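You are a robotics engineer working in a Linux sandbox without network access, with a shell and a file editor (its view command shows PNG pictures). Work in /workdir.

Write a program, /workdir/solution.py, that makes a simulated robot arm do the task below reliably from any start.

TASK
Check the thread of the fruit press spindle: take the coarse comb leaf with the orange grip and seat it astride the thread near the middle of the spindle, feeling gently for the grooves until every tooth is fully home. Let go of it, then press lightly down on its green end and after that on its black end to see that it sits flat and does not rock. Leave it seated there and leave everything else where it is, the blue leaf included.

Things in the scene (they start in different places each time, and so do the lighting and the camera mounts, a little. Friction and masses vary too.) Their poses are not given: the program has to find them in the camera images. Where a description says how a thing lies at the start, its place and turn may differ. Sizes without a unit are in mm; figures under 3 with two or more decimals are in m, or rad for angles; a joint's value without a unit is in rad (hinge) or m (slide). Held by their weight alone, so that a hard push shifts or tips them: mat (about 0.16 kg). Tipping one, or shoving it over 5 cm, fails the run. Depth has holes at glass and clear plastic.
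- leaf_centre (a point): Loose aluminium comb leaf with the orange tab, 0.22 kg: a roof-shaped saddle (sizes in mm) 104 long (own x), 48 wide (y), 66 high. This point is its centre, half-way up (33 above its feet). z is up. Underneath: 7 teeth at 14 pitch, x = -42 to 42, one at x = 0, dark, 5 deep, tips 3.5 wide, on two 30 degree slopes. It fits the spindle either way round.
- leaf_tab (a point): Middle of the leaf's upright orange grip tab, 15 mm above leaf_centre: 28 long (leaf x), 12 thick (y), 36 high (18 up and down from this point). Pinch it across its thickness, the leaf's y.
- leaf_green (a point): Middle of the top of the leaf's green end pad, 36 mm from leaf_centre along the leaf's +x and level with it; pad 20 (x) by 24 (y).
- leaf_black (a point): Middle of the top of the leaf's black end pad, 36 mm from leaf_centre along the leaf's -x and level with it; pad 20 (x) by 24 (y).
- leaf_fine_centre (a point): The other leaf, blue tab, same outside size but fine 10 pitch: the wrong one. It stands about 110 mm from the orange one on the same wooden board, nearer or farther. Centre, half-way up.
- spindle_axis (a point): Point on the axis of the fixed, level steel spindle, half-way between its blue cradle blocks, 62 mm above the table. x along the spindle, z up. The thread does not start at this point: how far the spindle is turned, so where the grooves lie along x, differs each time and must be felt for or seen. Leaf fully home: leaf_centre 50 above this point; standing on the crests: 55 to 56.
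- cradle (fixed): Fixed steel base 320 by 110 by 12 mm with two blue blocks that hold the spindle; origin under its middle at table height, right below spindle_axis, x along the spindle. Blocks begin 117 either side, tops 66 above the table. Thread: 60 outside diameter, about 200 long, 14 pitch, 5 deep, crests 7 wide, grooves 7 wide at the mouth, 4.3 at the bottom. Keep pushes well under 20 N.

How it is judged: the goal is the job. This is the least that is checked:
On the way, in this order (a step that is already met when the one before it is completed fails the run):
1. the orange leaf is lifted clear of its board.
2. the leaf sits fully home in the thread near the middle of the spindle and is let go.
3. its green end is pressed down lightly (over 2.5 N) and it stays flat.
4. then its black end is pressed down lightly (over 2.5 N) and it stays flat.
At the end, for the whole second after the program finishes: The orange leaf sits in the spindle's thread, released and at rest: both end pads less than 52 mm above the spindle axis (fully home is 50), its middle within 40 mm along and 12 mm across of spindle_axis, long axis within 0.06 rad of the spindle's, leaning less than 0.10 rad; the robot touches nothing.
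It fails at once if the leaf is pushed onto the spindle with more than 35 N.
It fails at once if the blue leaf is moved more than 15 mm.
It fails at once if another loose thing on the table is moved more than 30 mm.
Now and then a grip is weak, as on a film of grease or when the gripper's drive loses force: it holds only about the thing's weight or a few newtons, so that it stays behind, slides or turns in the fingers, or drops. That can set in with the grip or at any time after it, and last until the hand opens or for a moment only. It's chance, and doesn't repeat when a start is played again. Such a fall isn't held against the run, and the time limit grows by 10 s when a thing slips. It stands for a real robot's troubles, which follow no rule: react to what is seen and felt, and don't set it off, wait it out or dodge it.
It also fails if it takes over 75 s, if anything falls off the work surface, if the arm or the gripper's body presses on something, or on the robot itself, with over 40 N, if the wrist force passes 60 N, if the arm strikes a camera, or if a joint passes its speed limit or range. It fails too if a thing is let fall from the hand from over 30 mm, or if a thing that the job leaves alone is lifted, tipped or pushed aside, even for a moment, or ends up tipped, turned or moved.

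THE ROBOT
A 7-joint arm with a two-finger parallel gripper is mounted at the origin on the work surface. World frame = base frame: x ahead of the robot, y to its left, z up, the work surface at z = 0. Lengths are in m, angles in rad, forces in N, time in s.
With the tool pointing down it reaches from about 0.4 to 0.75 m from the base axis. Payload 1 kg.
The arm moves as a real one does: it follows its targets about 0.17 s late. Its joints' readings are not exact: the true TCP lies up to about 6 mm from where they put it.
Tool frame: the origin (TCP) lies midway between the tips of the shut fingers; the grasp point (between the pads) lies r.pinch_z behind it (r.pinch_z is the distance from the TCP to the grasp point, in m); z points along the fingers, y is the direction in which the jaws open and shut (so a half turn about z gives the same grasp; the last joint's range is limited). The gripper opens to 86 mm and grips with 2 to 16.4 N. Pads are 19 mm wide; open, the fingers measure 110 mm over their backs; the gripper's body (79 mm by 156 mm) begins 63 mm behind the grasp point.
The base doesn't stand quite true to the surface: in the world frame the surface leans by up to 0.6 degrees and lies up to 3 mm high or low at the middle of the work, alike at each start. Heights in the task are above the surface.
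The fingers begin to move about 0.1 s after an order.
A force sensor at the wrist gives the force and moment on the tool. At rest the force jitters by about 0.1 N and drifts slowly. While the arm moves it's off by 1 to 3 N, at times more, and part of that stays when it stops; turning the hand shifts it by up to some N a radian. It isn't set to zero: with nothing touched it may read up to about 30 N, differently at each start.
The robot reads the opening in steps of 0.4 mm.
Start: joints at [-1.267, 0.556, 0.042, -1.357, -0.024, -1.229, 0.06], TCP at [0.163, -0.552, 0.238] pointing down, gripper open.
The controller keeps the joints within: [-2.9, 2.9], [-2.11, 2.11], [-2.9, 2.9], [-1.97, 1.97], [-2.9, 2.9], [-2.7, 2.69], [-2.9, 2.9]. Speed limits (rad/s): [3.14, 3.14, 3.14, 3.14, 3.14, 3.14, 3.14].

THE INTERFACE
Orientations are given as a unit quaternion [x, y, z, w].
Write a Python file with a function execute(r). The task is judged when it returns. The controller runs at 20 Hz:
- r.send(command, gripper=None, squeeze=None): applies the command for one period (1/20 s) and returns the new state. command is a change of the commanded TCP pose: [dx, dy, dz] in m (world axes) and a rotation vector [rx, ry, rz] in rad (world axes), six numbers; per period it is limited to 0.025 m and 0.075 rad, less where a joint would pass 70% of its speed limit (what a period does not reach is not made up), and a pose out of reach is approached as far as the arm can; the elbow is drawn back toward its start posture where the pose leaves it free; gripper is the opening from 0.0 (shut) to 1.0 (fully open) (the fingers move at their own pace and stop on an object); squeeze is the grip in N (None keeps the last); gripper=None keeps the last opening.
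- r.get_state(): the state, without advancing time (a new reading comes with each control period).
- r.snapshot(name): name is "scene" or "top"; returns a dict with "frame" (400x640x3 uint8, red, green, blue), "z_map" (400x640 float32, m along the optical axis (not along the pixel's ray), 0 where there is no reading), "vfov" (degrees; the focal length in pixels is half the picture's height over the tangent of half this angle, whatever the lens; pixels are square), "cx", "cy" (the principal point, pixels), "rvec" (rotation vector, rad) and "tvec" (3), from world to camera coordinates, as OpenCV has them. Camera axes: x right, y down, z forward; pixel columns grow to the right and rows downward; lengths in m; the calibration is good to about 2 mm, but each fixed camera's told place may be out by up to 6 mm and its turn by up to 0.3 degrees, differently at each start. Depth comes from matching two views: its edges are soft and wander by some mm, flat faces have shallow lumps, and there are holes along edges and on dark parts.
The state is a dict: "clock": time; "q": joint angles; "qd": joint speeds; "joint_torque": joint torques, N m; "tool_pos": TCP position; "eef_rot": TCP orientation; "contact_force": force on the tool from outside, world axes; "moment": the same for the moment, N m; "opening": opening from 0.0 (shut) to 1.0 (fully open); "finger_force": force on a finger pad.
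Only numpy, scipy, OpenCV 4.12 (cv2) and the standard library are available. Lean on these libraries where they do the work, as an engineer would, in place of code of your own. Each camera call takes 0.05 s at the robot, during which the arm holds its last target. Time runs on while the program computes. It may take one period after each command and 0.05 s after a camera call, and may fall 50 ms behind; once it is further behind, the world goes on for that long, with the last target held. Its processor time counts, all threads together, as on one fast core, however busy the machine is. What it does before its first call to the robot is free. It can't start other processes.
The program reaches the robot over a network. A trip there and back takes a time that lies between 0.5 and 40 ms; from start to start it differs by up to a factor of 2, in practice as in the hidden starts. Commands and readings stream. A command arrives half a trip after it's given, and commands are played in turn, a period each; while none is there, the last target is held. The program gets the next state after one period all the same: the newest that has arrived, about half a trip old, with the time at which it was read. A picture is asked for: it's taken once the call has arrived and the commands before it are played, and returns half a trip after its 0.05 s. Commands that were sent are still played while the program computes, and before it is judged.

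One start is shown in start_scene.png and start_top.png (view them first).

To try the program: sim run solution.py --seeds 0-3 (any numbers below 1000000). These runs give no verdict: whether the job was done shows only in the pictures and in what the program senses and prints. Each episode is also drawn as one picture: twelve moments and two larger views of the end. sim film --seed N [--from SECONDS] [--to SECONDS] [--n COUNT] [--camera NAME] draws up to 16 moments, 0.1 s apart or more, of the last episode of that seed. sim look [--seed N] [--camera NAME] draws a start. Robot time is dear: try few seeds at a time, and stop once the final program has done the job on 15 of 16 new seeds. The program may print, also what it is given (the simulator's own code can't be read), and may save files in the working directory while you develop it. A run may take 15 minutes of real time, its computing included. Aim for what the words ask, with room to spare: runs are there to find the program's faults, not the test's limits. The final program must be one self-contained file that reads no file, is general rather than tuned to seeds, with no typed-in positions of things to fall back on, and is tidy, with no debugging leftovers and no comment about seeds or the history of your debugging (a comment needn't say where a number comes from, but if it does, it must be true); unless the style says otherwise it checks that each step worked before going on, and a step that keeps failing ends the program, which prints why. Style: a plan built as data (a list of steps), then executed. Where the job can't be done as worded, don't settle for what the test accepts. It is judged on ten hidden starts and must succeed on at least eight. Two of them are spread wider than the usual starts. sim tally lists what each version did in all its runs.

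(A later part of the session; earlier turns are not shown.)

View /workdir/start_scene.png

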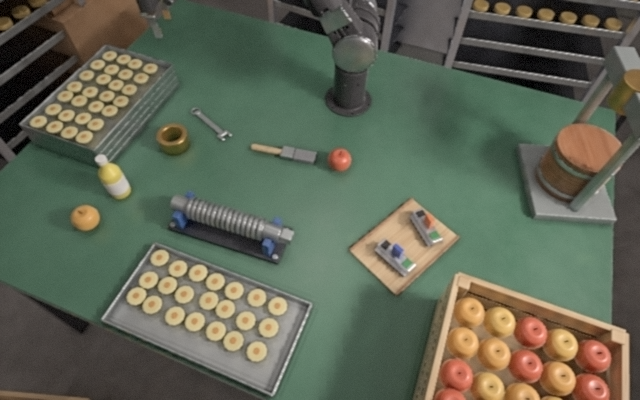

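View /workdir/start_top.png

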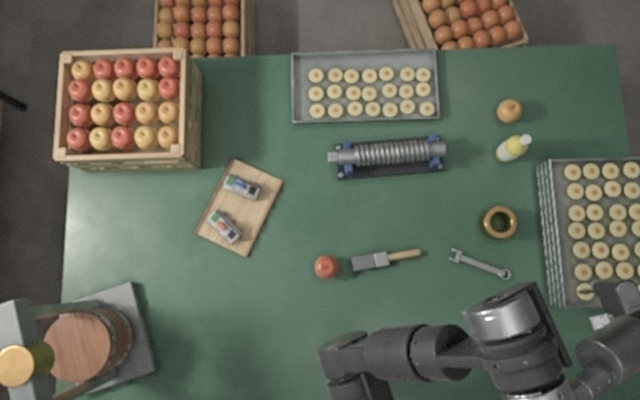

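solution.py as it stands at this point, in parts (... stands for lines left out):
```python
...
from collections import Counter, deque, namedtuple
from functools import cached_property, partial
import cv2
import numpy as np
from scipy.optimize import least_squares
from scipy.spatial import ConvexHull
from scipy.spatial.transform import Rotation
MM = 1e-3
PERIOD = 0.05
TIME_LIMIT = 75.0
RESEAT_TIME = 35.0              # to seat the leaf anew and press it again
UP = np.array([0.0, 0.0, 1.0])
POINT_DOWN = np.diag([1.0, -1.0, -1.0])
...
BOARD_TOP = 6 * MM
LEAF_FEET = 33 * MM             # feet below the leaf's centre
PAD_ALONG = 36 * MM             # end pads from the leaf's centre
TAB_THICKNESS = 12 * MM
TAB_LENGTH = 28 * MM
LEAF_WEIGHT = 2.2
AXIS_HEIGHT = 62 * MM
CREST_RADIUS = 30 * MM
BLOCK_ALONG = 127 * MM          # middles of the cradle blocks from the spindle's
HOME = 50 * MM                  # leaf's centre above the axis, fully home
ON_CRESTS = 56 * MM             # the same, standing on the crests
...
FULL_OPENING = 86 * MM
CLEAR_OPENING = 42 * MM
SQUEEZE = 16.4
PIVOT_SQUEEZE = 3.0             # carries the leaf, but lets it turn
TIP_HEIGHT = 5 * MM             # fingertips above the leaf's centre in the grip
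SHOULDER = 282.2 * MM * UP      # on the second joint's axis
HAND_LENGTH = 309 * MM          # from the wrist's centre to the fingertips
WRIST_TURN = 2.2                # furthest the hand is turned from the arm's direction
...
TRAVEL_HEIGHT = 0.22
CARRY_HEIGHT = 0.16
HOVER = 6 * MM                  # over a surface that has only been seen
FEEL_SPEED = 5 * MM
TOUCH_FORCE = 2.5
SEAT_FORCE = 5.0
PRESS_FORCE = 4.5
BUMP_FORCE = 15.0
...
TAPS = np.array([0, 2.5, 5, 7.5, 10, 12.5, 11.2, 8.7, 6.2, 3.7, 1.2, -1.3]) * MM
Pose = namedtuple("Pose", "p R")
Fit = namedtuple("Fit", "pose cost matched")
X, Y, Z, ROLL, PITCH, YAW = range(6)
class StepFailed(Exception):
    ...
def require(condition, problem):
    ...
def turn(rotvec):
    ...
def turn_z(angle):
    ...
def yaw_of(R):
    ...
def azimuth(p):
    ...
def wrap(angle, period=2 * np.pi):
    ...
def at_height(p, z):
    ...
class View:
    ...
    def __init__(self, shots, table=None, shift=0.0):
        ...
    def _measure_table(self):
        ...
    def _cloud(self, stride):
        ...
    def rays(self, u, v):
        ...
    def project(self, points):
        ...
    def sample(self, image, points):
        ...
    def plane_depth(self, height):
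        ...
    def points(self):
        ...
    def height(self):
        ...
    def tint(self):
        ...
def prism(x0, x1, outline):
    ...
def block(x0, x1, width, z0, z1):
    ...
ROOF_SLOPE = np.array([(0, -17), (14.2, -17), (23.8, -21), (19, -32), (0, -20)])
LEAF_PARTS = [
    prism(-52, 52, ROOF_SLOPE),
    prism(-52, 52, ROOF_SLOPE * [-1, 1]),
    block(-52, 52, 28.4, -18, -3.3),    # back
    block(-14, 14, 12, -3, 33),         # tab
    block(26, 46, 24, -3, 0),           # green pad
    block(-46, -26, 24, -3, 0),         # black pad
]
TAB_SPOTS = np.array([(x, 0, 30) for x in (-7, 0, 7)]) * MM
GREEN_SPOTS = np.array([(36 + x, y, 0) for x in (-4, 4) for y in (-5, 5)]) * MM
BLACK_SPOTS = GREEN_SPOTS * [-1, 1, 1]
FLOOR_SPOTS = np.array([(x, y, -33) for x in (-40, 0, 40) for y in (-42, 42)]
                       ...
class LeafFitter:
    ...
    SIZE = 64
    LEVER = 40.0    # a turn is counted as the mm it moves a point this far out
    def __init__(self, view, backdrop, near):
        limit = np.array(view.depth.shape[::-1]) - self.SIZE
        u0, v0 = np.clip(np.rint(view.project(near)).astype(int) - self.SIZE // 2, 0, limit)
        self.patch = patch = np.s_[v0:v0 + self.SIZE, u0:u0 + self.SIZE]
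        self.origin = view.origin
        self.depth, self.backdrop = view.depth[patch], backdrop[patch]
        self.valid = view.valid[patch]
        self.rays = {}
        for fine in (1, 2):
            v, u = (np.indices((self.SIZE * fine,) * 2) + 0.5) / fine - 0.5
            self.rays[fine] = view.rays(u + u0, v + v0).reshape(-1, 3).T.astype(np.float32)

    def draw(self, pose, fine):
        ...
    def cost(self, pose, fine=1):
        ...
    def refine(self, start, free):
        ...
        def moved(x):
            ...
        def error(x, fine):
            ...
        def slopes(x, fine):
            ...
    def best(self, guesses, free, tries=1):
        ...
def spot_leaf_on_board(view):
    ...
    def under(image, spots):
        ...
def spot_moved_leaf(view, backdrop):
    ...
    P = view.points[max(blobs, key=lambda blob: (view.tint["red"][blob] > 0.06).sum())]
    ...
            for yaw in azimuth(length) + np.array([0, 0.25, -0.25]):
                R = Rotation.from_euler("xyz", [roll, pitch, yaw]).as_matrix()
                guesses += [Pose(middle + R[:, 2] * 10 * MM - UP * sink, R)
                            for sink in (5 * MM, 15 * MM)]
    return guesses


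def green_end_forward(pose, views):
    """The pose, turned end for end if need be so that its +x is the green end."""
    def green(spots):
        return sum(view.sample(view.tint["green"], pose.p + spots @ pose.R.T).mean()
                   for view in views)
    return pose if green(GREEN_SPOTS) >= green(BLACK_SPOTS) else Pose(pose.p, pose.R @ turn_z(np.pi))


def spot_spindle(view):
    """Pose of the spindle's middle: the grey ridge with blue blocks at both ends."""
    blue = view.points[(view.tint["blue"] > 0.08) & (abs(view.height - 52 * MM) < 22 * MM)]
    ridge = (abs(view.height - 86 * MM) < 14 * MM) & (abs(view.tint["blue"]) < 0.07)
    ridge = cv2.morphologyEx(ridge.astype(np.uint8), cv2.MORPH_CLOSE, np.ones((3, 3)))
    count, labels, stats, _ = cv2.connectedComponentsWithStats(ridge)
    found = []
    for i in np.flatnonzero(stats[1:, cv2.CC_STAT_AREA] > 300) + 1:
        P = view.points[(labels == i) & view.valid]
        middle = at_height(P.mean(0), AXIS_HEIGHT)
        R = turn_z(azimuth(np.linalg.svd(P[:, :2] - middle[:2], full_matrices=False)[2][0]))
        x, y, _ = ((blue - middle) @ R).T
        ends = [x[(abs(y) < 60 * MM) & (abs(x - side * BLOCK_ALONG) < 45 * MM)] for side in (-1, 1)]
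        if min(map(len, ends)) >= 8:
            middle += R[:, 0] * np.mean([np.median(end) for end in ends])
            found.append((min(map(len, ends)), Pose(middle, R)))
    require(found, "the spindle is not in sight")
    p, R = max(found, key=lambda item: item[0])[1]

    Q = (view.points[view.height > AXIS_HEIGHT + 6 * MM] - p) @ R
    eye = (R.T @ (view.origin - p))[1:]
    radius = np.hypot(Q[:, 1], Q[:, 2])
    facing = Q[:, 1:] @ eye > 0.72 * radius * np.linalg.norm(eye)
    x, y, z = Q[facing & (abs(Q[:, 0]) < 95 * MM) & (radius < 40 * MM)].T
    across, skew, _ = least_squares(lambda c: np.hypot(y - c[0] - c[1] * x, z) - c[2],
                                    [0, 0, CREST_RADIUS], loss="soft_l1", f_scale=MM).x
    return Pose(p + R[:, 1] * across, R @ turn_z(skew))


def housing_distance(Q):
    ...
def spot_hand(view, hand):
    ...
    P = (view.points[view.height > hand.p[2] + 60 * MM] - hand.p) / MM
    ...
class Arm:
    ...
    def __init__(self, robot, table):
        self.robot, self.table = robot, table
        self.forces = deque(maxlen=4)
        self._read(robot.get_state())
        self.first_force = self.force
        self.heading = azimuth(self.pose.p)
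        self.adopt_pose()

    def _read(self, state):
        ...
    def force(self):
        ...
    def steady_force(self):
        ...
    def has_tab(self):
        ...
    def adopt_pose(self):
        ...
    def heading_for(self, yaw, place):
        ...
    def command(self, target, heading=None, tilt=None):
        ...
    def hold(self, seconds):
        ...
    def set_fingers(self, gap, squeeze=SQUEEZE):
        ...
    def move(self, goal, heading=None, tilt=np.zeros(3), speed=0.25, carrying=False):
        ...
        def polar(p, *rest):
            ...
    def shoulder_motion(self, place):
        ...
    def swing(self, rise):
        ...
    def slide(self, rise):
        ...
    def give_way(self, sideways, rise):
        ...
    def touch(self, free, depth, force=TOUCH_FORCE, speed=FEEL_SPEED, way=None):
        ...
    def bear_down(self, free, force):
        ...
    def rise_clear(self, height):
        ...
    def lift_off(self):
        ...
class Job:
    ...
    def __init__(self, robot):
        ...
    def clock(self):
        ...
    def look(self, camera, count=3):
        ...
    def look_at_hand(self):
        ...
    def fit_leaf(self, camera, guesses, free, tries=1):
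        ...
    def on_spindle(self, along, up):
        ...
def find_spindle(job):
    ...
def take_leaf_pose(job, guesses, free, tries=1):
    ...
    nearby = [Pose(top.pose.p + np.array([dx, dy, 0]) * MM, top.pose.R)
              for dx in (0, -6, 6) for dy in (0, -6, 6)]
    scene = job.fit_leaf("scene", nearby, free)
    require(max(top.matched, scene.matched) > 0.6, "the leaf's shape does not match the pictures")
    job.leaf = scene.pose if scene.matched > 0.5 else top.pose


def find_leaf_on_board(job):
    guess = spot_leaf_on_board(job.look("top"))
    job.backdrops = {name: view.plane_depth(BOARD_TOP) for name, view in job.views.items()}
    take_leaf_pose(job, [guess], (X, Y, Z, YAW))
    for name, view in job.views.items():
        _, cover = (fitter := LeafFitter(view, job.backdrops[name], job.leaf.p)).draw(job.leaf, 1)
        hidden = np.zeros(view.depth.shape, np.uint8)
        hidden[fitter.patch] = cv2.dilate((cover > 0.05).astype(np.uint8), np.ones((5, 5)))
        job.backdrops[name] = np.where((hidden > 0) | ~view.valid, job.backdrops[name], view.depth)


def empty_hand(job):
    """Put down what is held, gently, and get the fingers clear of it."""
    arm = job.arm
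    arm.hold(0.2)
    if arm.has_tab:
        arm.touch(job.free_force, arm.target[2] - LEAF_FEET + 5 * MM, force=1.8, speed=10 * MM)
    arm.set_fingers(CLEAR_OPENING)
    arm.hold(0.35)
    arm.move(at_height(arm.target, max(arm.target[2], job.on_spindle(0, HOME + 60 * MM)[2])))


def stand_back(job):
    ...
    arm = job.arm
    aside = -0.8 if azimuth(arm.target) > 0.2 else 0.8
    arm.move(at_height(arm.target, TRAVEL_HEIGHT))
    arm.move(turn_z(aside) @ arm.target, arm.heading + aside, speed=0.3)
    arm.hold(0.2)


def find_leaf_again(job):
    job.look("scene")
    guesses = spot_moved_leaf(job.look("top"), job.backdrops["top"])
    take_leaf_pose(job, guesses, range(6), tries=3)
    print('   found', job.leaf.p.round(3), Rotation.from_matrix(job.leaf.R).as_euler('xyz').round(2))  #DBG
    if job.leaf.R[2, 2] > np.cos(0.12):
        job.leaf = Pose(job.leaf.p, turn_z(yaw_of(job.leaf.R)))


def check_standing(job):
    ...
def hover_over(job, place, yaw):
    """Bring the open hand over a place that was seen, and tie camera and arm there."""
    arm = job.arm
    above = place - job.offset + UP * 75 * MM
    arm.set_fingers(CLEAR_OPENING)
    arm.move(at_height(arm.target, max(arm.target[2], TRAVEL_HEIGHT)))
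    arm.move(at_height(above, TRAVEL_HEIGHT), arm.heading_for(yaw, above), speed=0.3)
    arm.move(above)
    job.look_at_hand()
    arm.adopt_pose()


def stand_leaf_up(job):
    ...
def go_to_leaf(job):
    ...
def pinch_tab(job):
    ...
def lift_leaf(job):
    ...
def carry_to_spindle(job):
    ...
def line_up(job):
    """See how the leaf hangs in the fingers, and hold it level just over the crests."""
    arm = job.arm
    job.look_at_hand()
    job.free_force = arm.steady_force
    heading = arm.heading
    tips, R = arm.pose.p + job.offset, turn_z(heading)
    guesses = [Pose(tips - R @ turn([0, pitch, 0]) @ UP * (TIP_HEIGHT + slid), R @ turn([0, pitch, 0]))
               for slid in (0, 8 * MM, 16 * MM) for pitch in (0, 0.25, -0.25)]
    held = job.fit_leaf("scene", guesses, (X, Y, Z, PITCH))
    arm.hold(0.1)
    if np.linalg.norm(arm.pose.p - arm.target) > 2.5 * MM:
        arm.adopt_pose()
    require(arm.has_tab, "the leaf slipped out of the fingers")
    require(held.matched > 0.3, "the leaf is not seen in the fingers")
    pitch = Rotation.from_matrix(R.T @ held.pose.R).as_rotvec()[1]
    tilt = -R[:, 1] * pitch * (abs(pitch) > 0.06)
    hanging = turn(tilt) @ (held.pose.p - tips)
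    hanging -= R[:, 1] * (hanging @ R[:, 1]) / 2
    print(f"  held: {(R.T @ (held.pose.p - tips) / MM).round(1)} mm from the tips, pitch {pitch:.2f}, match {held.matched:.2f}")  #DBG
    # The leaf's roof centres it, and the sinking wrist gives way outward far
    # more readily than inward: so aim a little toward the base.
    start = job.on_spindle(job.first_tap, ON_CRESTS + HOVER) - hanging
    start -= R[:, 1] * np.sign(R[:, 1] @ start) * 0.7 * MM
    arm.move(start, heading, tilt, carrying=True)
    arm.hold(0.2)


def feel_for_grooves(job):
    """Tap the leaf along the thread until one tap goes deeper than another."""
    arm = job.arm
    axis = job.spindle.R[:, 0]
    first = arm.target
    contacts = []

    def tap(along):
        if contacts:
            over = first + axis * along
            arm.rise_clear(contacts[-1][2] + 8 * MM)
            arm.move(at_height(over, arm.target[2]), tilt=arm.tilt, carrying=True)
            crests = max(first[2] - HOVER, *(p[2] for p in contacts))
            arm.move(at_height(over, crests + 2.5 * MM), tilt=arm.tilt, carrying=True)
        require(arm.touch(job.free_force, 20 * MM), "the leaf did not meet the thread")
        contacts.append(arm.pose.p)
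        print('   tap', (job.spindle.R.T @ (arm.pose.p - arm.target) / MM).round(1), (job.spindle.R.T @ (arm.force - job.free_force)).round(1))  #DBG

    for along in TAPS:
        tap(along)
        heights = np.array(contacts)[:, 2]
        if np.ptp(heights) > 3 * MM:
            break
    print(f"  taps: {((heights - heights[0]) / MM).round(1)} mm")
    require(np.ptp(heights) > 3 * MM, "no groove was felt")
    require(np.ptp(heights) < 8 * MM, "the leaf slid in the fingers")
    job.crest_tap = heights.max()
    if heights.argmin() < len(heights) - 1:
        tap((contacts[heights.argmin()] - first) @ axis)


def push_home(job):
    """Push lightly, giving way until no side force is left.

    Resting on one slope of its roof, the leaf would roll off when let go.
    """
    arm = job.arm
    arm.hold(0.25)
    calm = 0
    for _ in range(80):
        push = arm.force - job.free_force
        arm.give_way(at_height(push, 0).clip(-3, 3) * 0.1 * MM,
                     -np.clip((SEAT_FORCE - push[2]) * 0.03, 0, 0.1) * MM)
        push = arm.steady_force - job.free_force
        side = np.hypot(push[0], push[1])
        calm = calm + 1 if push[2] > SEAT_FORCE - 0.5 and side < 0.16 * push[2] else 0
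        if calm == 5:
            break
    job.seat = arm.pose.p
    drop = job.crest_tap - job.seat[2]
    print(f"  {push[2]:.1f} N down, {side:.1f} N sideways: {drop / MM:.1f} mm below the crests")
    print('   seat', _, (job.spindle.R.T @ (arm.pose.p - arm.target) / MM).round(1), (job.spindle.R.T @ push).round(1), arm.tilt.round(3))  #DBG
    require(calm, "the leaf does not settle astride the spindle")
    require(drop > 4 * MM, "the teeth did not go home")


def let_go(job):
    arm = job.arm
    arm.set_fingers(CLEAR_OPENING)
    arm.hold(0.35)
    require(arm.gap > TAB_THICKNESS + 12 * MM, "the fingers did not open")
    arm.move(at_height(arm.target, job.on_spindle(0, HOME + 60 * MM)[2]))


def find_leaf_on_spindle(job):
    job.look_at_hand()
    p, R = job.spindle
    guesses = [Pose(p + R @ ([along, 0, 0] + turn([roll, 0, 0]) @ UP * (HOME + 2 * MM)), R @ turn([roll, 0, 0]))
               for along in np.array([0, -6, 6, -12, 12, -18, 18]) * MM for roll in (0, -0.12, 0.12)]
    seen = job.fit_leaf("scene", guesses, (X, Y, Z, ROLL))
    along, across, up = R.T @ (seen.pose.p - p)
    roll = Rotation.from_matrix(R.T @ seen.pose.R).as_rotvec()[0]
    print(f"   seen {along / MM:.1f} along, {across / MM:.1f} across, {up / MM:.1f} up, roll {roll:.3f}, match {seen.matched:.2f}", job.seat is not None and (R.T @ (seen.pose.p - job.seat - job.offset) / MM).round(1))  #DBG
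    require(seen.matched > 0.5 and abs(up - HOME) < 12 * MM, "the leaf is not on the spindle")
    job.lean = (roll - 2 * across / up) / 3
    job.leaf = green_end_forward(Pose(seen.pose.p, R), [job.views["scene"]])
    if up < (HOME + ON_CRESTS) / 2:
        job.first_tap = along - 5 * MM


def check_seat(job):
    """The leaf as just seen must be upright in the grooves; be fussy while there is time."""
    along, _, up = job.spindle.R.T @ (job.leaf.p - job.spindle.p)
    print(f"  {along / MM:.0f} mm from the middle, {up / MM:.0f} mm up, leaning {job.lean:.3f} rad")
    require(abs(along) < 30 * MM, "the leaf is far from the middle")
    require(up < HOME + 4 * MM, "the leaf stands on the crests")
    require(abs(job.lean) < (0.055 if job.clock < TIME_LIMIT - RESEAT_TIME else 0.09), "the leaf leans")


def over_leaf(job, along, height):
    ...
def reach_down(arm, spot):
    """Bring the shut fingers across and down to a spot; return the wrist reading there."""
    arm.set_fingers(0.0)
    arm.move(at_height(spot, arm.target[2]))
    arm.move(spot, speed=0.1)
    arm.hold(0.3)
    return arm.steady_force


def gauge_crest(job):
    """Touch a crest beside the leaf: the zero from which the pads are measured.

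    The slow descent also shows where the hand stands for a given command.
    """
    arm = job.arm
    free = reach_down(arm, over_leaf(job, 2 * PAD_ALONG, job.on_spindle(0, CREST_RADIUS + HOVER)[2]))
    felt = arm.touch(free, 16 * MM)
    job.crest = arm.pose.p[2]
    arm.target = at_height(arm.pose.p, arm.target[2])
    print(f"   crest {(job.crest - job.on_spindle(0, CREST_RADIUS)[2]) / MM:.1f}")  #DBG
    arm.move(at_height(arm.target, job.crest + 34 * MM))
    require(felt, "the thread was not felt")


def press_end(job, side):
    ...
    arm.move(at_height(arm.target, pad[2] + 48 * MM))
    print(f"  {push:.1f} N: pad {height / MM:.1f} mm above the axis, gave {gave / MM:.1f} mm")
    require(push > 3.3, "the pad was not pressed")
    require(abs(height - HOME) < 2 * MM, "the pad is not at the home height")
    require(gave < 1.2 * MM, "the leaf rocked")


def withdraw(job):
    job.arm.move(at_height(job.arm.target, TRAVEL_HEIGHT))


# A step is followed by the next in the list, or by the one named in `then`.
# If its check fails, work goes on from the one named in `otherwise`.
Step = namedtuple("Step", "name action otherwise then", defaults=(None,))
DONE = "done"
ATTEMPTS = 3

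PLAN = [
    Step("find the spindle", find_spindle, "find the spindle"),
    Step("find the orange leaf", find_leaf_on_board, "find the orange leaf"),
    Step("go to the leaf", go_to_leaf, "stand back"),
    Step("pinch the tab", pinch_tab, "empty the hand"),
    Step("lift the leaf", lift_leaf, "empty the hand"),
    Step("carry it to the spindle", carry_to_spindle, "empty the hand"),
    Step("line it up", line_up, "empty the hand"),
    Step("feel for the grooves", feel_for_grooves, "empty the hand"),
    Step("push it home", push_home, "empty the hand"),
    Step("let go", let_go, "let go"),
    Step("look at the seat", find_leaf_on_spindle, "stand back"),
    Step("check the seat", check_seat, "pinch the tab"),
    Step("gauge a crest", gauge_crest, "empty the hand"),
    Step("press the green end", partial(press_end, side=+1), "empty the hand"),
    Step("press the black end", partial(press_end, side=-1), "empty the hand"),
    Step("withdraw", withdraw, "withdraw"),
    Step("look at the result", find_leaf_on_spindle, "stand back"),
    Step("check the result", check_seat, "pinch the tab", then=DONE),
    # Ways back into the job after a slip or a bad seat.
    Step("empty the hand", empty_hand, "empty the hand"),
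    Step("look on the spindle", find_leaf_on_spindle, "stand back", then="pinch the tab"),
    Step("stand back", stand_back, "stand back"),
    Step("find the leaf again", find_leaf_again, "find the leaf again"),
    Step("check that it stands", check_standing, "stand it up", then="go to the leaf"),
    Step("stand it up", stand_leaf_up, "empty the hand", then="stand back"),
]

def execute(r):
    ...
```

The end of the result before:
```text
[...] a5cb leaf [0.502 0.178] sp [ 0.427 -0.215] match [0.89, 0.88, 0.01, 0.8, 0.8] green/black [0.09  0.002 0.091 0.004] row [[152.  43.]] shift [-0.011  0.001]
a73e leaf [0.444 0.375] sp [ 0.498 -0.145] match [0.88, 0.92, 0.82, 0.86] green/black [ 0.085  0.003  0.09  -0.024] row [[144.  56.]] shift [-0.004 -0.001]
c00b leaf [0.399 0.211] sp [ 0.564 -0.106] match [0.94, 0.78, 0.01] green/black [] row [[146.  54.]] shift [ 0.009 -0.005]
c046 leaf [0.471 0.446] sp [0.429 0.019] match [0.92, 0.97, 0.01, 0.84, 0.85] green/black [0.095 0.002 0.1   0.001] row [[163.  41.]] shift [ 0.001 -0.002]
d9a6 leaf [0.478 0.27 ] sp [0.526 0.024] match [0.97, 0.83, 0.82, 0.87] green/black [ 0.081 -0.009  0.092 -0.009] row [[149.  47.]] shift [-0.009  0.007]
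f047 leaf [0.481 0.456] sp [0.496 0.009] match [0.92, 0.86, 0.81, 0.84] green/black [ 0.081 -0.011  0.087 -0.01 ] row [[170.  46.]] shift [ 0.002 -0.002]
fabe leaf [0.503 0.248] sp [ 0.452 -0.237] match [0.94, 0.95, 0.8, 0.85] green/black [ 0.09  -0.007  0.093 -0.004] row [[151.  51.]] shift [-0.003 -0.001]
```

```bash
cd /workdir; python3 - <<'E'
s=open('solution.py').read()
s=''.join(l for l in s.splitlines(True) if '#DBG' not in l)
def rep(a,b):
    global s
    assert s.count(a)==1,(s.count(a),a); s=s.replace(a,b)
def between(a,b,new):
    global s
    i=s.index(a); j=s.index(b,i) if b else len(s); s=s[:i]+new+s[j:]
between("def green_end_forward","def spot_spindle",'''def green_end_forward(view, pose):
    """The pose, turned end for end if need be so that its +x is the green end."""
    front, back = (view.sample(view.tint["green"], pose.p + spots @ pose.R.T).mean()
                   for spots in (GREEN_SPOTS, BLACK_SPOTS))
    require(abs(front - back) > 0.02, "the green end cannot be told from the black")
    return pose if front > back else Pose(pose.p, pose.R @ turn_z(np.pi))


''')
rep("""        self.patch = patch = np.s_[v0:v0 + self.SIZE, u0:u0 + self.SIZE]
        self.origin = view.origin
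        self.depth, self.backdrop = view.depth[patch], backdrop[patch]
        self.valid = view.valid[patch]
""","""        self.patch = np.s_[v0:v0 + self.SIZE, u0:u0 + self.SIZE]
        self.origin = view.origin
        self.depth, self.backdrop = view.depth[self.patch], backdrop[self.patch]
        self.valid = view.valid[self.patch]
""")
rep("""        _, cover = (fitter := LeafFitter(view, job.backdrops[name], job.leaf.p)).draw(job.leaf, 1)
""","""        fitter = LeafFitter(view, job.backdrops[name], job.leaf.p)
        _, cover = fitter.draw(job.leaf, 1)
""")
rep("def find_leaf_on_board(job):\n",'def find_leaf_on_board(job):\n    """Find the leaf, and keep the pictures with it painted out as backdrops."""\n')
between("    arm.move(at_height(arm.target, max(arm.target[2], job.on_spindle","def find_leaf_again",'''    withdraw(job)


def stand_back(job, far=False):
    """Turn the arm out of the top camera's way; `far`, back to where it started."""
    arm = job.arm
    withdraw(job)
    if far:
        place = at_height(arm.first_place, TRAVEL_HEIGHT)
    else:
        place = turn_z(-0.8 if azimuth(arm.target) > 0.1 else 0.8) @ arm.target
    arm.move(place, arm.heading + azimuth(place) - azimuth(arm.target), speed=0.3)
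    arm.hold(0.2)


''')
rep("        self.first_force = self.force\n","        self.first_place, self.first_force = self.pose.p, self.force\n")
rep("    arm.move(at_height(arm.target, max(arm.target[2], TRAVEL_HEIGHT)))\n","")
rep("""    arm.move(at_height(arm.target, job.on_spindle(0, HOME + 60 * MM)[2]))
""","    withdraw(job)\n")
between("def withdraw(job)","# A step is followed","")
rep("def empty_hand(job)",'''def withdraw(job):
    job.arm.move(at_height(job.arm.target, TRAVEL_HEIGHT))


def empty_hand(job)''')
rep("""    guesses = [Pose(p + R @ ([along, 0, 0] + turn([roll, 0, 0]) @ UP * (HOME + 2 * MM)), R @ turn([roll, 0, 0]))
               for along in np.array([0, -6, 6, -12, 12, -18, 18]) * MM for roll in (0, -0.12, 0.12)]
""","""    rolled = [R @ turn([roll, 0, 0]) for roll in (0, -0.12, 0.12)]
    guesses = [Pose(p + Q @ [along * MM, 0, HOME + 2 * MM], Q)
               for along in (0, -6, 6, -12, 12, -18, 18) for Q in rolled]
""")
rep("""    job.lean = (roll - 2 * across / up) / 3
""","""    # A leaf leans by rolling round the spindle, so its shift across tells of it too.
    job.lean = (roll - 2 * across / up) / 3
""")
rep("""green_end_forward(Pose(seen.pose.p, R), [job.views["scene"]])""","""green_end_forward(job.views["scene"], Pose(seen.pose.p, R))""")
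rep("""    guesses = [Pose(tips - R @ turn([0, pitch, 0]) @ UP * (TIP_HEIGHT + slid), R @ turn([0, pitch, 0]))
               for slid in (0, 8 * MM, 16 * MM) for pitch in (0, 0.25, -0.25)]
""","""    pitched = [R @ turn([0, pitch, 0]) for pitch in (0, 0.25, -0.25)]
    guesses = [Pose(tips - Q[:, 2] * (TIP_HEIGHT + slid * MM), Q)
               for slid in (0, 8, 16) for Q in pitched]
""")
rep("""    if np.linalg.norm(arm.pose.p - arm.target) > 2.5 * MM:
""","""    if np.linalg.norm(arm.pose.p - arm.target) > 2.5 * MM:     # motion lost at a joint limit
""")
rep("(abs(pitch) > 0.06)","(abs(pitch) > 0.1)    # less is within the fit's noise")
rep("""    hanging -= R[:, 1] * (hanging @ R[:, 1]) / 2
    # The leaf's roof centres it, and the sinking wrist gives way outward far
    # more readily than inward: so aim a little toward the base.
    start = job.on_spindle(job.first_tap, ON_CRESTS + HOVER) - hanging
    start -= R[:, 1] * np.sign(R[:, 1] @ start) * 0.7 * MM
    arm.move(start, heading, tilt, carrying=True)
""","""    # The jaws centre the leaf, so an offset across them is shared between the two fits.
    hanging -= R[:, 1] * (hanging @ R[:, 1]) / 2
    arm.move(job.on_spindle(job.first_tap, ON_CRESTS + HOVER) - hanging, heading, tilt, carrying=True)
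""")
rep("""    require(abs(job.lean) < (0.055 if job.clock < TIME_LIMIT - RESEAT_TIME else 0.09), "the leaf leans")
""","""    allowed = 0.06 if job.clock < TIME_LIMIT - RESEAT_TIME else 0.09
    require(abs(job.lean) < allowed, "the leaf leans")
""")
rep("    arm.move(spot, speed=0.1)\n","    arm.move(spot, speed=0.12)\n")
rep("""    free = reach_down(arm, over_leaf(job, 2 * PAD_ALONG, job.on_spindle(0, CREST_RADIUS + HOVER)[2]))
    felt = arm.touch(free, 16 * MM)
""","""    seen = job.on_spindle(0, CREST_RADIUS)[2]
    free = reach_down(arm, over_leaf(job, 2 * PAD_ALONG, seen + HOVER))
    felt = arm.touch(free, 16 * MM)
""")
rep('require(felt, "the thread was not felt")','require(felt and abs(job.crest - seen) < 5 * MM, "the thread was not felt where it was seen")')
rep('Step("gauge a crest", gauge_crest, "empty the hand")','Step("gauge a crest", gauge_crest, "let go")')
rep('''    Step("find the leaf again", find_leaf_again, "find the leaf again"),
''','''    Step("find the leaf again", find_leaf_again, "stand far back"),
''')
rep('''then="stand back"),
]''','''then="stand back"),
    Step("stand far back", partial(stand_back, far=True), "stand far back", then="find the leaf again"),
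]''')
rep("""    print(f"  taps: {((heights - heights[0]) / MM).round(1)} mm")""","""    print("  taps, mm:", ", ".join(f"{height / MM:.1f}" for height in heights - heights[0]))""")
rep("""        if calm == 5:
            break
""","""        if calm == 5:
            break
""")
rep("""    job.crest = arm.pose.p[2]
    arm.target = at_height(arm.pose.p, arm.target[2])
    arm.move(at_height(arm.target, job.crest + 34 * MM))
    require(felt and abs(job.crest - seen) < 5 * MM, "the thread was not felt where it was seen")
""","""    job.crest = arm.pose.p[2]
    arm.target = at_height(arm.pose.p, arm.target[2])
    arm.move(at_height(arm.target, job.crest + 34 * MM))
    require(felt and abs(job.crest - seen) < 5 * MM, "the thread was not felt where it was seen")
""")
rep('Step("gauge a crest", gauge_crest, "let go")','Step("gauge a crest", gauge_crest, "get clear")')
rep('''    Step("empty the hand", empty_hand, "empty the hand"),
''','''    Step("get clear", withdraw, "get clear", then="look at the seat"),
    Step("empty the hand", empty_hand, "empty the hand"),
''')
rep('partial(press_end, side=+1), "empty the hand")','partial(press_end, side=+1), "empty the hand")')
open('solution.py','w').write(s)
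E
python3 -m pyflakes solution.py 2>&1 | head; awk 'length>105{print FILENAME": "FNR": "length}' solution.py; sed -n '335,900p' solution.py
```

```text
solution.py: 465: 106
    ridge = cv2.morphologyEx(ridge.astype(np.uint8), cv2.MORPH_CLOSE, np.ones((3, 3)))
    count, labels, stats, _ = cv2.connectedComponentsWithStats(ridge)
    found = []
    for i in np.flatnonzero(stats[1:, cv2.CC_STAT_AREA] > 300) + 1:
        P = view.points[(labels == i) & view.valid]
        middle = at_height(P.mean(0), AXIS_HEIGHT)
        R = turn_z(azimuth(np.linalg.svd(P[:, :2] - middle[:2], full_matrices=False)[2][0]))
        x, y, _ = ((blue - middle) @ R).T
        ends = [x[(abs(y) < 60 * MM) & (abs(x - side * BLOCK_ALONG) < 45 * MM)] for side in (-1, 1)]
        if min(map(len, ends)) >= 8:
            middle += R[:, 0] * np.mean([np.median(end) for end in ends])
            found.append((min(map(len, ends)), Pose(middle, R)))
    require(found, "the spindle is not in sight")
    p, R = max(found, key=lambda item: item[0])[1]

    Q = (view.points[view.height > AXIS_HEIGHT + 6 * MM] - p) @ R
    eye = (R.T @ (view.origin - p))[1:]
    radius = np.hypot(Q[:, 1], Q[:, 2])
    facing = Q[:, 1:] @ eye > 0.72 * radius * np.linalg.norm(eye)
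    x, y, z = Q[facing & (abs(Q[:, 0]) < 95 * MM) & (radius < 40 * MM)].T
    across, skew, _ = least_squares(lambda c: np.hypot(y - c[0] - c[1] * x, z) - c[2],
                                    [0, 0, CREST_RADIUS], loss="soft_l1", f_scale=MM).x
    return Pose(p + R[:, 1] * across, R @ turn_z(skew))


def housing_distance(Q):
    """Distance from the gripper's housing, a rounded box; tool frame, in mm."""
    corner = 17.4
    beyond = abs(Q[:, :2]) - [20.9, 75.9] + corner + 0.022 * (Q[:, 2:] + 130)
    sides = np.linalg.norm(beyond.clip(0), axis=1) + beyond.max(1).clip(max=0) - corner
    return np.maximum(sides, -163 - Q[:, 2])


def spot_hand(view, hand):
    """Where the camera sees the hand, less where the arm says it is."""
    P = (view.points[view.height > hand.p[2] + 60 * MM] - hand.p) / MM
    offset = np.zeros(3)
    for margin in (22, 6):
        Q = (P - offset) @ hand.R
        near = P[(abs(housing_distance(Q)) < margin) & (abs(Q[:, 1]) > 28 + margin / 2)
                 & (Q[:, 2] < -100)]
        require(len(near) > 150, "the camera does not show the hand")
        offset = least_squares(lambda d: housing_distance((near - d) @ hand.R), offset,
                               loss="cauchy", f_scale=margin / 5).x
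    require(np.linalg.norm(offset) < 25, "the hand is not where the arm says it is")
    return offset * MM


# ---------------------------------------------------------------------- arm

class Arm:
    """Moves the hand in the table frame and keeps track of its commanded pose.

    The orientation is a heading, never wrapped, so that the last joint stays
    in its range, and a tilt away from pointing down.
    """

    def __init__(self, robot, table):
        self.robot, self.table = robot, table
        self.forces = deque(maxlen=4)
        self._read(robot.get_state())
        self.first_place, self.first_force = self.pose.p, self.force
        self.heading = azimuth(self.pose.p)
        self.adopt_pose()

    def _read(self, state):
        level = self.table.R.T
        self.pose = Pose(level @ (state["tool_pos"] - self.table.p),
                         level @ Rotation.from_quat(state["eef_rot"]).as_matrix())
        self.gap = state["opening"] * FULL_OPENING
        self.base_angle = state["q"][0]
        self.forces.append(level @ state["contact_force"])

    @property
    def force(self):
        return self.forces[-1]

    @property
    def steady_force(self):
        return np.mean(self.forces, 0)

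    @property
    def has_tab(self):
        return abs(self.gap - TAB_THICKNESS) < 2 * MM

    def adopt_pose(self):
        """Take the measured pose as the commanded one; the hand must be free."""
        self.target = self.pose.p
        self.heading += wrap(yaw_of(self.pose.R) - self.heading)
        upright = turn_z(self.heading) @ POINT_DOWN
        self.tilt = Rotation.from_matrix(self.pose.R @ upright.T).as_rotvec()

    def heading_for(self, yaw, place):
        """The heading along a line that is nearest to the present one and in range."""
        ahead = azimuth(place)
        options = ahead + wrap(yaw - ahead, np.pi) + np.array([-np.pi, 0, np.pi])
        options = options[abs(options - ahead) < WRIST_TURN]
        return options[abs(options - self.heading).argmin()]

    def command(self, target, heading=None, tilt=None):
        """Play one control period toward the given pose."""
        before = turn(self.tilt) @ turn_z(self.heading)
        self.heading = self.heading if heading is None else heading
        self.tilt = self.tilt if tilt is None else tilt
        spin = Rotation.from_matrix(turn(self.tilt) @ turn_z(self.heading) @ before.T).as_rotvec()
        change = np.r_[self.table.R @ (target - self.target), self.table.R @ spin]
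        self.target = np.array(target)
        self._read(self.robot.send(change))

    def hold(self, seconds):
        for _ in range(round(seconds / PERIOD)):
            self.command(self.target)

    def set_fingers(self, gap, squeeze=SQUEEZE):
        self._read(self.robot.send(np.zeros(6), gripper=gap / FULL_OPENING, squeeze=squeeze))

    def move(self, goal, heading=None, tilt=np.zeros(3), speed=0.25, carrying=False):
        """Move smoothly, in an arc round the base; back off from a bump, stop if the leaf is lost."""
        def polar(p, *rest):
            return np.r_[azimuth(p), np.hypot(p[0], p[1]), p[2], np.hstack(rest)]

        start = polar(self.target, self.heading, self.tilt)
        span = polar(goal, self.heading if heading is None else heading, tilt) - start
        length = np.linalg.norm(span[:3] * [start[1], 1, 1])
        seconds = max(length / speed, np.linalg.norm(span[3:]) / 0.85, 2.5 * np.sqrt(length), 0.15)
        before, path = self.steady_force, []
        for s in np.linspace(0, 1, int(seconds / PERIOD) + 2)[1:]:
            angle, reach, z, *angles = start + span * s * s * (3 - 2 * s)
            path.append((turn_z(angle) @ [reach, 0, z], angles[0], np.array(angles[1:])))
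            self.command(*path[-1])
            if min(np.linalg.norm(self.force - free) for free in (before, self.first_force)) > BUMP_FORCE:
                for pose in path[:-12:-1]:
                    self.command(*pose)
                raise StepFailed("the hand bumped into something")
            require(self.has_tab or not carrying, "the leaf slipped out of the fingers")

    def shoulder_motion(self, place):
        """Shift and turn of a hand at `place`, per metre of rise, from the shoulder alone."""
        axis = turn_z(self.base_angle)[:, 1]
        shift = np.cross(axis, place - SHOULDER)
        return shift / shift[2], axis / shift[2]

    def swing(self, rise):
        """Rise or sink by the shoulder joint alone, for one period.

        The joints stick and break free at different moments, so an ordinary
        reversal throws the fingertips some 5 mm sideways. This one does not.
        """
        shift, spin = self.shoulder_motion(self.target)
        self.command(self.target + shift * rise, tilt=self.tilt + spin * rise)

    def slide(self, rise):
        """Rise or sink straight, for one period."""
        self.command(self.target + UP * rise)

    def give_way(self, sideways, rise):
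        """Shift the fingertips sideways by the wrist alone, for one period.

        That leaves the shoulder still, and with it the downward push.
        """
        self.command(self.target + sideways + UP * rise,
                     tilt=self.tilt + np.cross(sideways, UP) / HAND_LENGTH)

    def touch(self, free, depth, force=TOUCH_FORCE, speed=FEEL_SPEED, way=None):
        """Sink until the push is `force` above the reading `free`; tell if it came."""
        for _ in range(int(depth / speed / PERIOD)):
            (way or self.slide)(-speed * PERIOD)
            if self.force[2] - free[2] > force and self.forces[-2][2] - free[2] > force / 3:
                return True
        return False

    def bear_down(self, free, force):
        """From a touch, raise the push to `force` in small steps; return the push."""
        for _ in range(6):
            self.hold(0.35)
            push = self.steady_force[2] - free[2]
            if push > force - 0.5:
                break
            self.swing(-(force - push) / 8 * MM)
        return push

    def rise_clear(self, height):
        """Go straight up until the hand is measured to be above a height."""
        self.move(at_height(self.target, height + 3 * MM), tilt=self.tilt)
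        for _ in range(30):
            if self.pose.p[2] > height:
                return
            self.slide(3 * MM * PERIOD)
        raise StepFailed("the hand did not rise")

    def lift_off(self):
        """Leave a surface without dragging on it."""
        clear = self.pose.p[2] + 2.5 * MM
        for _ in range(30):
            self.swing(20 * MM * PERIOD)
            if self.pose.p[2] > clear:
                return
        raise StepFailed("the hand did not lift off")


# ---------------------------------------------------------------------- job

class Job:
    """What is known so far. Things are placed as the scene camera sees them."""

    def __init__(self, robot):
        self.robot = robot
        self.arm = None
        self.tables = {}            # by camera: the surface as it sees it
        self.shifts = {}            # by camera: from its points to the scene camera's
        self.backdrops = {}         # by camera: the depth picture without the leaf
        self.views = {}             # by camera: the newest view
        self.offset = np.zeros(3)   # from the arm's readings to the scene camera's
        self.spindle = None
        self.leaf = None
        self.free_force = None      # wrist reading with the leaf hanging free
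        self.first_tap = -6 * MM    # where along the spindle the search begins
        self.crest_tap = None       # hand height with the leaf on the crests
        self.seat = None            # hand position with the leaf home
        self.lean = None            # of the seated leaf, as last seen
        self.crest = None           # height of the fingertips on a crest

    @property
    def clock(self):
        return self.robot.get_state()["clock"]

    def look(self, camera, count=3):
        shots = [self.robot.snapshot(camera) for _ in range(count)]
        view = View(shots, self.tables.get(camera), self.shifts.get(camera, 0.0))
        self.tables[camera], self.views[camera] = view.table, view
        return view

    def look_at_hand(self):
        """Let the arm come to rest, then tie the scene camera to its readings."""
        self.arm.hold(0.4)
        view = self.look("scene")
        self.arm.hold(0.1)
        self.offset = spot_hand(view, self.arm.pose)

    def fit_leaf(self, camera, guesses, free, tries=1):
        fitter = LeafFitter(self.views[camera], self.backdrops[camera], guesses[0].p)
        return fitter.best(guesses, free, tries)

    def on_spindle(self, along, up):
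        """The point, in the arm's readings, along and above the spindle's middle."""
        return self.spindle.p + self.spindle.R @ [along, 0, up] - self.offset


def find_spindle(job):
    views = [job.look("scene"), job.look("top")]
    scene, top = (spot_spindle(view) for view in views)
    skew = wrap(yaw_of(top.R) - yaw_of(scene.R), np.pi)
    require(np.linalg.norm(scene.p - top.p) < 35 * MM and abs(skew) < 0.05,
            "the cameras disagree on the spindle")
    job.spindle = Pose(scene.p, scene.R @ turn_z(skew / 2))
    job.shifts["top"] = scene.p - top.p
    job.offset = job.shifts["top"] / 2
    lean = Rotation.from_matrix([view.table.R for view in views]).mean().as_matrix()
    job.arm = Arm(job.robot, Pose(np.mean([view.table.p for view in views], 0), lean))


def take_leaf_pose(job, guesses, free, tries=1):
    """Fit in the top view, then in the scene view unless the leaf is hidden there."""
    top = job.fit_leaf("top", guesses, free, tries)
    nearby = [Pose(top.pose.p + np.array([dx, dy, 0]) * MM, top.pose.R)
              for dx in (0, -6, 6) for dy in (0, -6, 6)]
    scene = job.fit_leaf("scene", nearby, free)
    require(max(top.matched, scene.matched) > 0.6, "the leaf's shape does not match the pictures")
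    job.leaf = scene.pose if scene.matched > 0.5 else top.pose


def find_leaf_on_board(job):
    """Find the leaf, and keep the pictures with it painted out as backdrops."""
    guess = spot_leaf_on_board(job.look("top"))
    job.backdrops = {name: view.plane_depth(BOARD_TOP) for name, view in job.views.items()}
    take_leaf_pose(job, [guess], (X, Y, Z, YAW))
    for name, view in job.views.items():
        fitter = LeafFitter(view, job.backdrops[name], job.leaf.p)
        _, cover = fitter.draw(job.leaf, 1)
        hidden = np.zeros(view.depth.shape, np.uint8)
        hidden[fitter.patch] = cv2.dilate((cover > 0.05).astype(np.uint8), np.ones((5, 5)))
        job.backdrops[name] = np.where((hidden > 0) | ~view.valid, job.backdrops[name], view.depth)


def withdraw(job):
    job.arm.move(at_height(job.arm.target, TRAVEL_HEIGHT))


def empty_hand(job):
    """Put down what is held, gently, and get the fingers clear of it."""
    arm = job.arm
    arm.hold(0.2)
    if arm.has_tab:
        arm.touch(job.free_force, arm.target[2] - LEAF_FEET + 5 * MM, force=1.8, speed=10 * MM)
    arm.set_fingers(CLEAR_OPENING)
    arm.hold(0.35)
    withdraw(job)


def stand_back(job, far=False):
    """Turn the arm out of the top camera's way; `far`, back to where it started."""
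    arm = job.arm
    withdraw(job)
    if far:
        place = at_height(arm.first_place, TRAVEL_HEIGHT)
    else:
        place = turn_z(-0.8 if azimuth(arm.target) > 0.1 else 0.8) @ arm.target
    arm.move(place, arm.heading + azimuth(place) - azimuth(arm.target), speed=0.3)
    arm.hold(0.2)


def find_leaf_again(job):
    job.look("scene")
    guesses = spot_moved_leaf(job.look("top"), job.backdrops["top"])
    take_leaf_pose(job, guesses, range(6), tries=3)
    if job.leaf.R[2, 2] > np.cos(0.12):
        job.leaf = Pose(job.leaf.p, turn_z(yaw_of(job.leaf.R)))


def check_standing(job):
    require(job.leaf.R[2, 2] > np.cos(0.6), "the leaf has fallen over")


def hover_over(job, place, yaw):
    """Bring the open hand over a place that was seen, and tie camera and arm there."""
    arm = job.arm
    above = place - job.offset + UP * 75 * MM
    arm.set_fingers(CLEAR_OPENING)
    arm.move(at_height(above, TRAVEL_HEIGHT), arm.heading_for(yaw, above), speed=0.3)
    arm.move(above)
    job.look_at_hand()
    arm.adopt_pose()


def stand_leaf_up(job):
    """Lift a fallen leaf lightly by the ends of its tab, so that it swings upright."""
    arm = job.arm
    p, R = job.leaf
    require(abs(R[2, 0]) < 0.4 and R[2, 2] > -0.8, "the leaf lies so that its tab cannot be reached")
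    pivot = p + R[:, 2] * 21 * MM
    hover_over(job, pivot, yaw_of(R) + np.pi / 2)
    grip = at_height(pivot, max(pivot[2] - 5 * MM, 4.5 * MM)) - job.offset
    arm.move(grip + UP * 40 * MM)
    arm.hold(0.25)
    free = arm.steady_force
    require(not arm.touch(free, 36 * MM, force=4.0, speed=20 * MM), "something is in the way of the tab")
    if arm.touch(free, 4 * MM):
        arm.lift_off()
    arm.hold(0.2)
    arm.set_fingers(0.0, PIVOT_SQUEEZE)
    arm.hold(0.5)
    require(abs(arm.gap - TAB_LENGTH) < 4 * MM, "the fingers missed the ends of the tab")
    arm.move(grip + UP * 62 * MM, speed=0.045)
    arm.hold(0.4)
    require(arm.gap > TAB_LENGTH - 4 * MM, "the leaf slipped out of the fingers")
    landed = arm.touch(arm.steady_force, 30 * MM, force=1.3, speed=10 * MM)
    require(landed, "the table was not felt")
    arm.set_fingers(CLEAR_OPENING)
    arm.hold(0.4)


def go_to_leaf(job):
    hover_over(job, job.leaf.p, yaw_of(job.leaf.R))


def pinch_tab(job):
    arm = job.arm
    normal = job.leaf.R[:, 2]
    tilt = Rotation.align_vectors([normal], [UP])[0].as_rotvec()
    grip = job.leaf.p - job.offset + normal * TIP_HEIGHT
    heading = arm.heading_for(yaw_of(turn(tilt).T @ job.leaf.R), grip)
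    arm.set_fingers(CLEAR_OPENING)
    arm.move(grip + normal * 45 * MM, heading, tilt)
    arm.move(grip + UP * 3.5 * MM, heading, tilt, speed=0.06)
    # The joints follow best in a slow, steady motion: adopt the pose after one.
    arm.touch(arm.steady_force, 3.5 * MM, force=4.0)
    arm.hold(0.25)
    arm.adopt_pose()
    job.free_force = arm.steady_force - UP * LEAF_WEIGHT
    arm.set_fingers(0.0)
    arm.hold(0.55)
    require(arm.has_tab, f"the fingers closed to {arm.gap / MM:.0f} mm, not on the tab")


def lift_leaf(job):
    arm = job.arm
    arm.move(at_height(arm.target, CARRY_HEIGHT), tilt=arm.tilt, speed=0.1, carrying=True)


def carry_to_spindle(job):
    arm = job.arm
    goal = at_height(job.on_spindle(job.first_tap, 0), CARRY_HEIGHT)
    arm.move(goal, arm.heading_for(yaw_of(job.spindle.R), goal), speed=0.2, carrying=True)


def line_up(job):
    """See how the leaf hangs in the fingers, and hold it level just over the crests."""
    arm = job.arm
    job.look_at_hand()
    job.free_force = arm.steady_force
    heading = arm.heading
    tips, R = arm.pose.p + job.offset, turn_z(heading)
    pitched = [R @ turn([0, pitch, 0]) for pitch in (0, 0.25, -0.25)]
    guesses = [Pose(tips - Q[:, 2] * (TIP_HEIGHT + slid * MM), Q)
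               for slid in (0, 8, 16) for Q in pitched]
    held = job.fit_leaf("scene", guesses, (X, Y, Z, PITCH))
    arm.hold(0.1)
    if np.linalg.norm(arm.pose.p - arm.target) > 2.5 * MM:     # motion lost at a joint limit
        arm.adopt_pose()
    require(arm.has_tab, "the leaf slipped out of the fingers")
    require(held.matched > 0.3, "the leaf is not seen in the fingers")
    pitch = Rotation.from_matrix(R.T @ held.pose.R).as_rotvec()[1]
    tilt = -R[:, 1] * pitch * (abs(pitch) > 0.1)    # less is within the fit's noise
    hanging = turn(tilt) @ (held.pose.p - tips)
    # The jaws centre the leaf, so an offset across them is shared between the two fits.
    hanging -= R[:, 1] * (hanging @ R[:, 1]) / 2
    arm.move(job.on_spindle(job.first_tap, ON_CRESTS + HOVER) - hanging, heading, tilt, carrying=True)
    arm.hold(0.2)


def feel_for_grooves(job):
    """Tap the leaf along the thread until one tap goes deeper than another."""
    arm = job.arm
    axis = job.spindle.R[:, 0]
    first = arm.target
    contacts = []

    def tap(along):
        if contacts:
            over = first + axis * along
            arm.rise_clear(contacts[-1][2] + 8 * MM)
            arm.move(at_height(over, arm.target[2]), tilt=arm.tilt, carrying=True)
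            crests = max(first[2] - HOVER, *(p[2] for p in contacts))
            arm.move(at_height(over, crests + 2.5 * MM), tilt=arm.tilt, carrying=True)
        require(arm.touch(job.free_force, 20 * MM), "the leaf did not meet the thread")
        contacts.append(arm.pose.p)

    for along in TAPS:
        tap(along)
        heights = np.array(contacts)[:, 2]
        if np.ptp(heights) > 3 * MM:
            break
    print("  taps, mm:", ", ".join(f"{height / MM:.1f}" for height in heights - heights[0]))
    require(np.ptp(heights) > 3 * MM, "no groove was felt")
    require(np.ptp(heights) < 8 * MM, "the leaf slid in the fingers")
    job.crest_tap = heights.max()
    if heights.argmin() < len(heights) - 1:
        tap((contacts[heights.argmin()] - first) @ axis)


def push_home(job):
    """Push lightly, giving way until no side force is left.

    Resting on one slope of its roof, the leaf would roll off when let go.
    """
    arm = job.arm
    arm.hold(0.25)
    calm = 0
    for _ in range(80):
        push = arm.force - job.free_force
        arm.give_way(at_height(push, 0).clip(-3, 3) * 0.1 * MM,
                     -np.clip((SEAT_FORCE - push[2]) * 0.03, 0, 0.1) * MM)
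        push = arm.steady_force - job.free_force
        side = np.hypot(push[0], push[1])
        calm = calm + 1 if push[2] > SEAT_FORCE - 0.5 and side < 0.16 * push[2] else 0
        if calm == 5:
            break
    job.seat = arm.pose.p
    drop = job.crest_tap - job.seat[2]
    print(f"  {push[2]:.1f} N down, {side:.1f} N sideways: {drop / MM:.1f} mm below the crests")
    require(calm, "the leaf does not settle astride the spindle")
    require(drop > 4 * MM, "the teeth did not go home")


def let_go(job):
    arm = job.arm
    arm.set_fingers(CLEAR_OPENING)
    arm.hold(0.35)
    require(arm.gap > TAB_THICKNESS + 12 * MM, "the fingers did not open")
    withdraw(job)


def find_leaf_on_spindle(job):
    job.look_at_hand()
    p, R = job.spindle
    rolled = [R @ turn([roll, 0, 0]) for roll in (0, -0.12, 0.12)]
    guesses = [Pose(p + Q @ [along * MM, 0, HOME + 2 * MM], Q)
               for along in (0, -6, 6, -12, 12, -18, 18) for Q in rolled]
    seen = job.fit_leaf("scene", guesses, (X, Y, Z, ROLL))
    along, across, up = R.T @ (seen.pose.p - p)
    roll = Rotation.from_matrix(R.T @ seen.pose.R).as_rotvec()[0]
    require(seen.matched > 0.5 and abs(up - HOME) < 12 * MM, "the leaf is not on the spindle")
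    # A leaf leans by rolling round the spindle, so its shift across tells of it too.
    job.lean = (roll - 2 * across / up) / 3
    job.leaf = green_end_forward(job.views["scene"], Pose(seen.pose.p, R))
    if up < (HOME + ON_CRESTS) / 2:
        job.first_tap = along - 5 * MM


def check_seat(job):
    """The leaf as just seen must be upright in the grooves; be fussy while there is time."""
    along, _, up = job.spindle.R.T @ (job.leaf.p - job.spindle.p)
    print(f"  {along / MM:.0f} mm from the middle, {up / MM:.0f} mm up, leaning {job.lean:.3f} rad")
    require(abs(along) < 30 * MM, "the leaf is far from the middle")
    require(up < HOME + 4 * MM, "the leaf stands on the crests")
    allowed = 0.06 if job.clock < TIME_LIMIT - RESEAT_TIME else 0.09
    require(abs(job.lean) < allowed, "the leaf leans")


def over_leaf(job, along, height):
    """A point over the leaf's middle line, `along` toward its green end."""
    axis = job.leaf.R[:, 0]
    return at_height(job.seat + axis * ((job.leaf.p - job.offset - job.seat) @ axis + along), height)


def reach_down(arm, spot):
    """Bring the shut fingers across and down to a spot; return the wrist reading there."""
    arm.set_fingers(0.0)
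    arm.move(at_height(spot, arm.target[2]))
    arm.move(spot, speed=0.12)
    arm.hold(0.3)
    return arm.steady_force


def gauge_crest(job):
    """Touch a crest beside the leaf: the zero from which the pads are measured.

    The slow descent also shows where the hand stands for a given command.
    """
    arm = job.arm
    seen = job.on_spindle(0, CREST_RADIUS)[2]
    free = reach_down(arm, over_leaf(job, 2 * PAD_ALONG, seen + HOVER))
    felt = arm.touch(free, 16 * MM)
    job.crest = arm.pose.p[2]
    arm.target = at_height(arm.pose.p, arm.target[2])
    arm.move(at_height(arm.target, job.crest + 34 * MM))
    require(felt and abs(job.crest - seen) < 5 * MM, "the thread was not felt where it was seen")


def press_end(job, side):
    """Press one end pad lightly; it must be at the home height and not give way."""
    arm = job.arm
    pad = over_leaf(job, side * PAD_ALONG, job.crest + HOME - CREST_RADIUS)
    # A slow, straight run-in steadies the joints; the last of the way is a swing.
    run_in, last_bit = 4.5 * MM, 2 * MM
    free = reach_down(arm, pad + arm.shoulder_motion(pad)[0] * last_bit + UP * run_in)
    felt = (arm.touch(free, run_in, force=1.5)
            or arm.touch(free, 3 * last_bit, force=1.2, speed=2 * MM, way=arm.swing))
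    first = arm.pose.p
    push = arm.bear_down(free, PRESS_FORCE) if felt else 0.0
    arm.hold(0.5)
    height, gave = HOME + arm.pose.p[2] - pad[2], first[2] - arm.pose.p[2]
    arm.lift_off()
    arm.move(at_height(arm.target, pad[2] + 48 * MM))
    print(f"  {push:.1f} N: pad {height / MM:.1f} mm above the axis, gave {gave / MM:.1f} mm")
    require(push > 3.3, "the pad was not pressed")
    require(abs(height - HOME) < 2 * MM, "the pad is not at the home height")
    require(gave < 1.2 * MM, "the leaf rocked")


# A step is followed by the next in the list, or by the one named in `then`.
# If its check fails, work goes on from the one named in `otherwise`.
Step = namedtuple("Step", "name action otherwise then", defaults=(None,))
DONE = "done"
ATTEMPTS = 3
```

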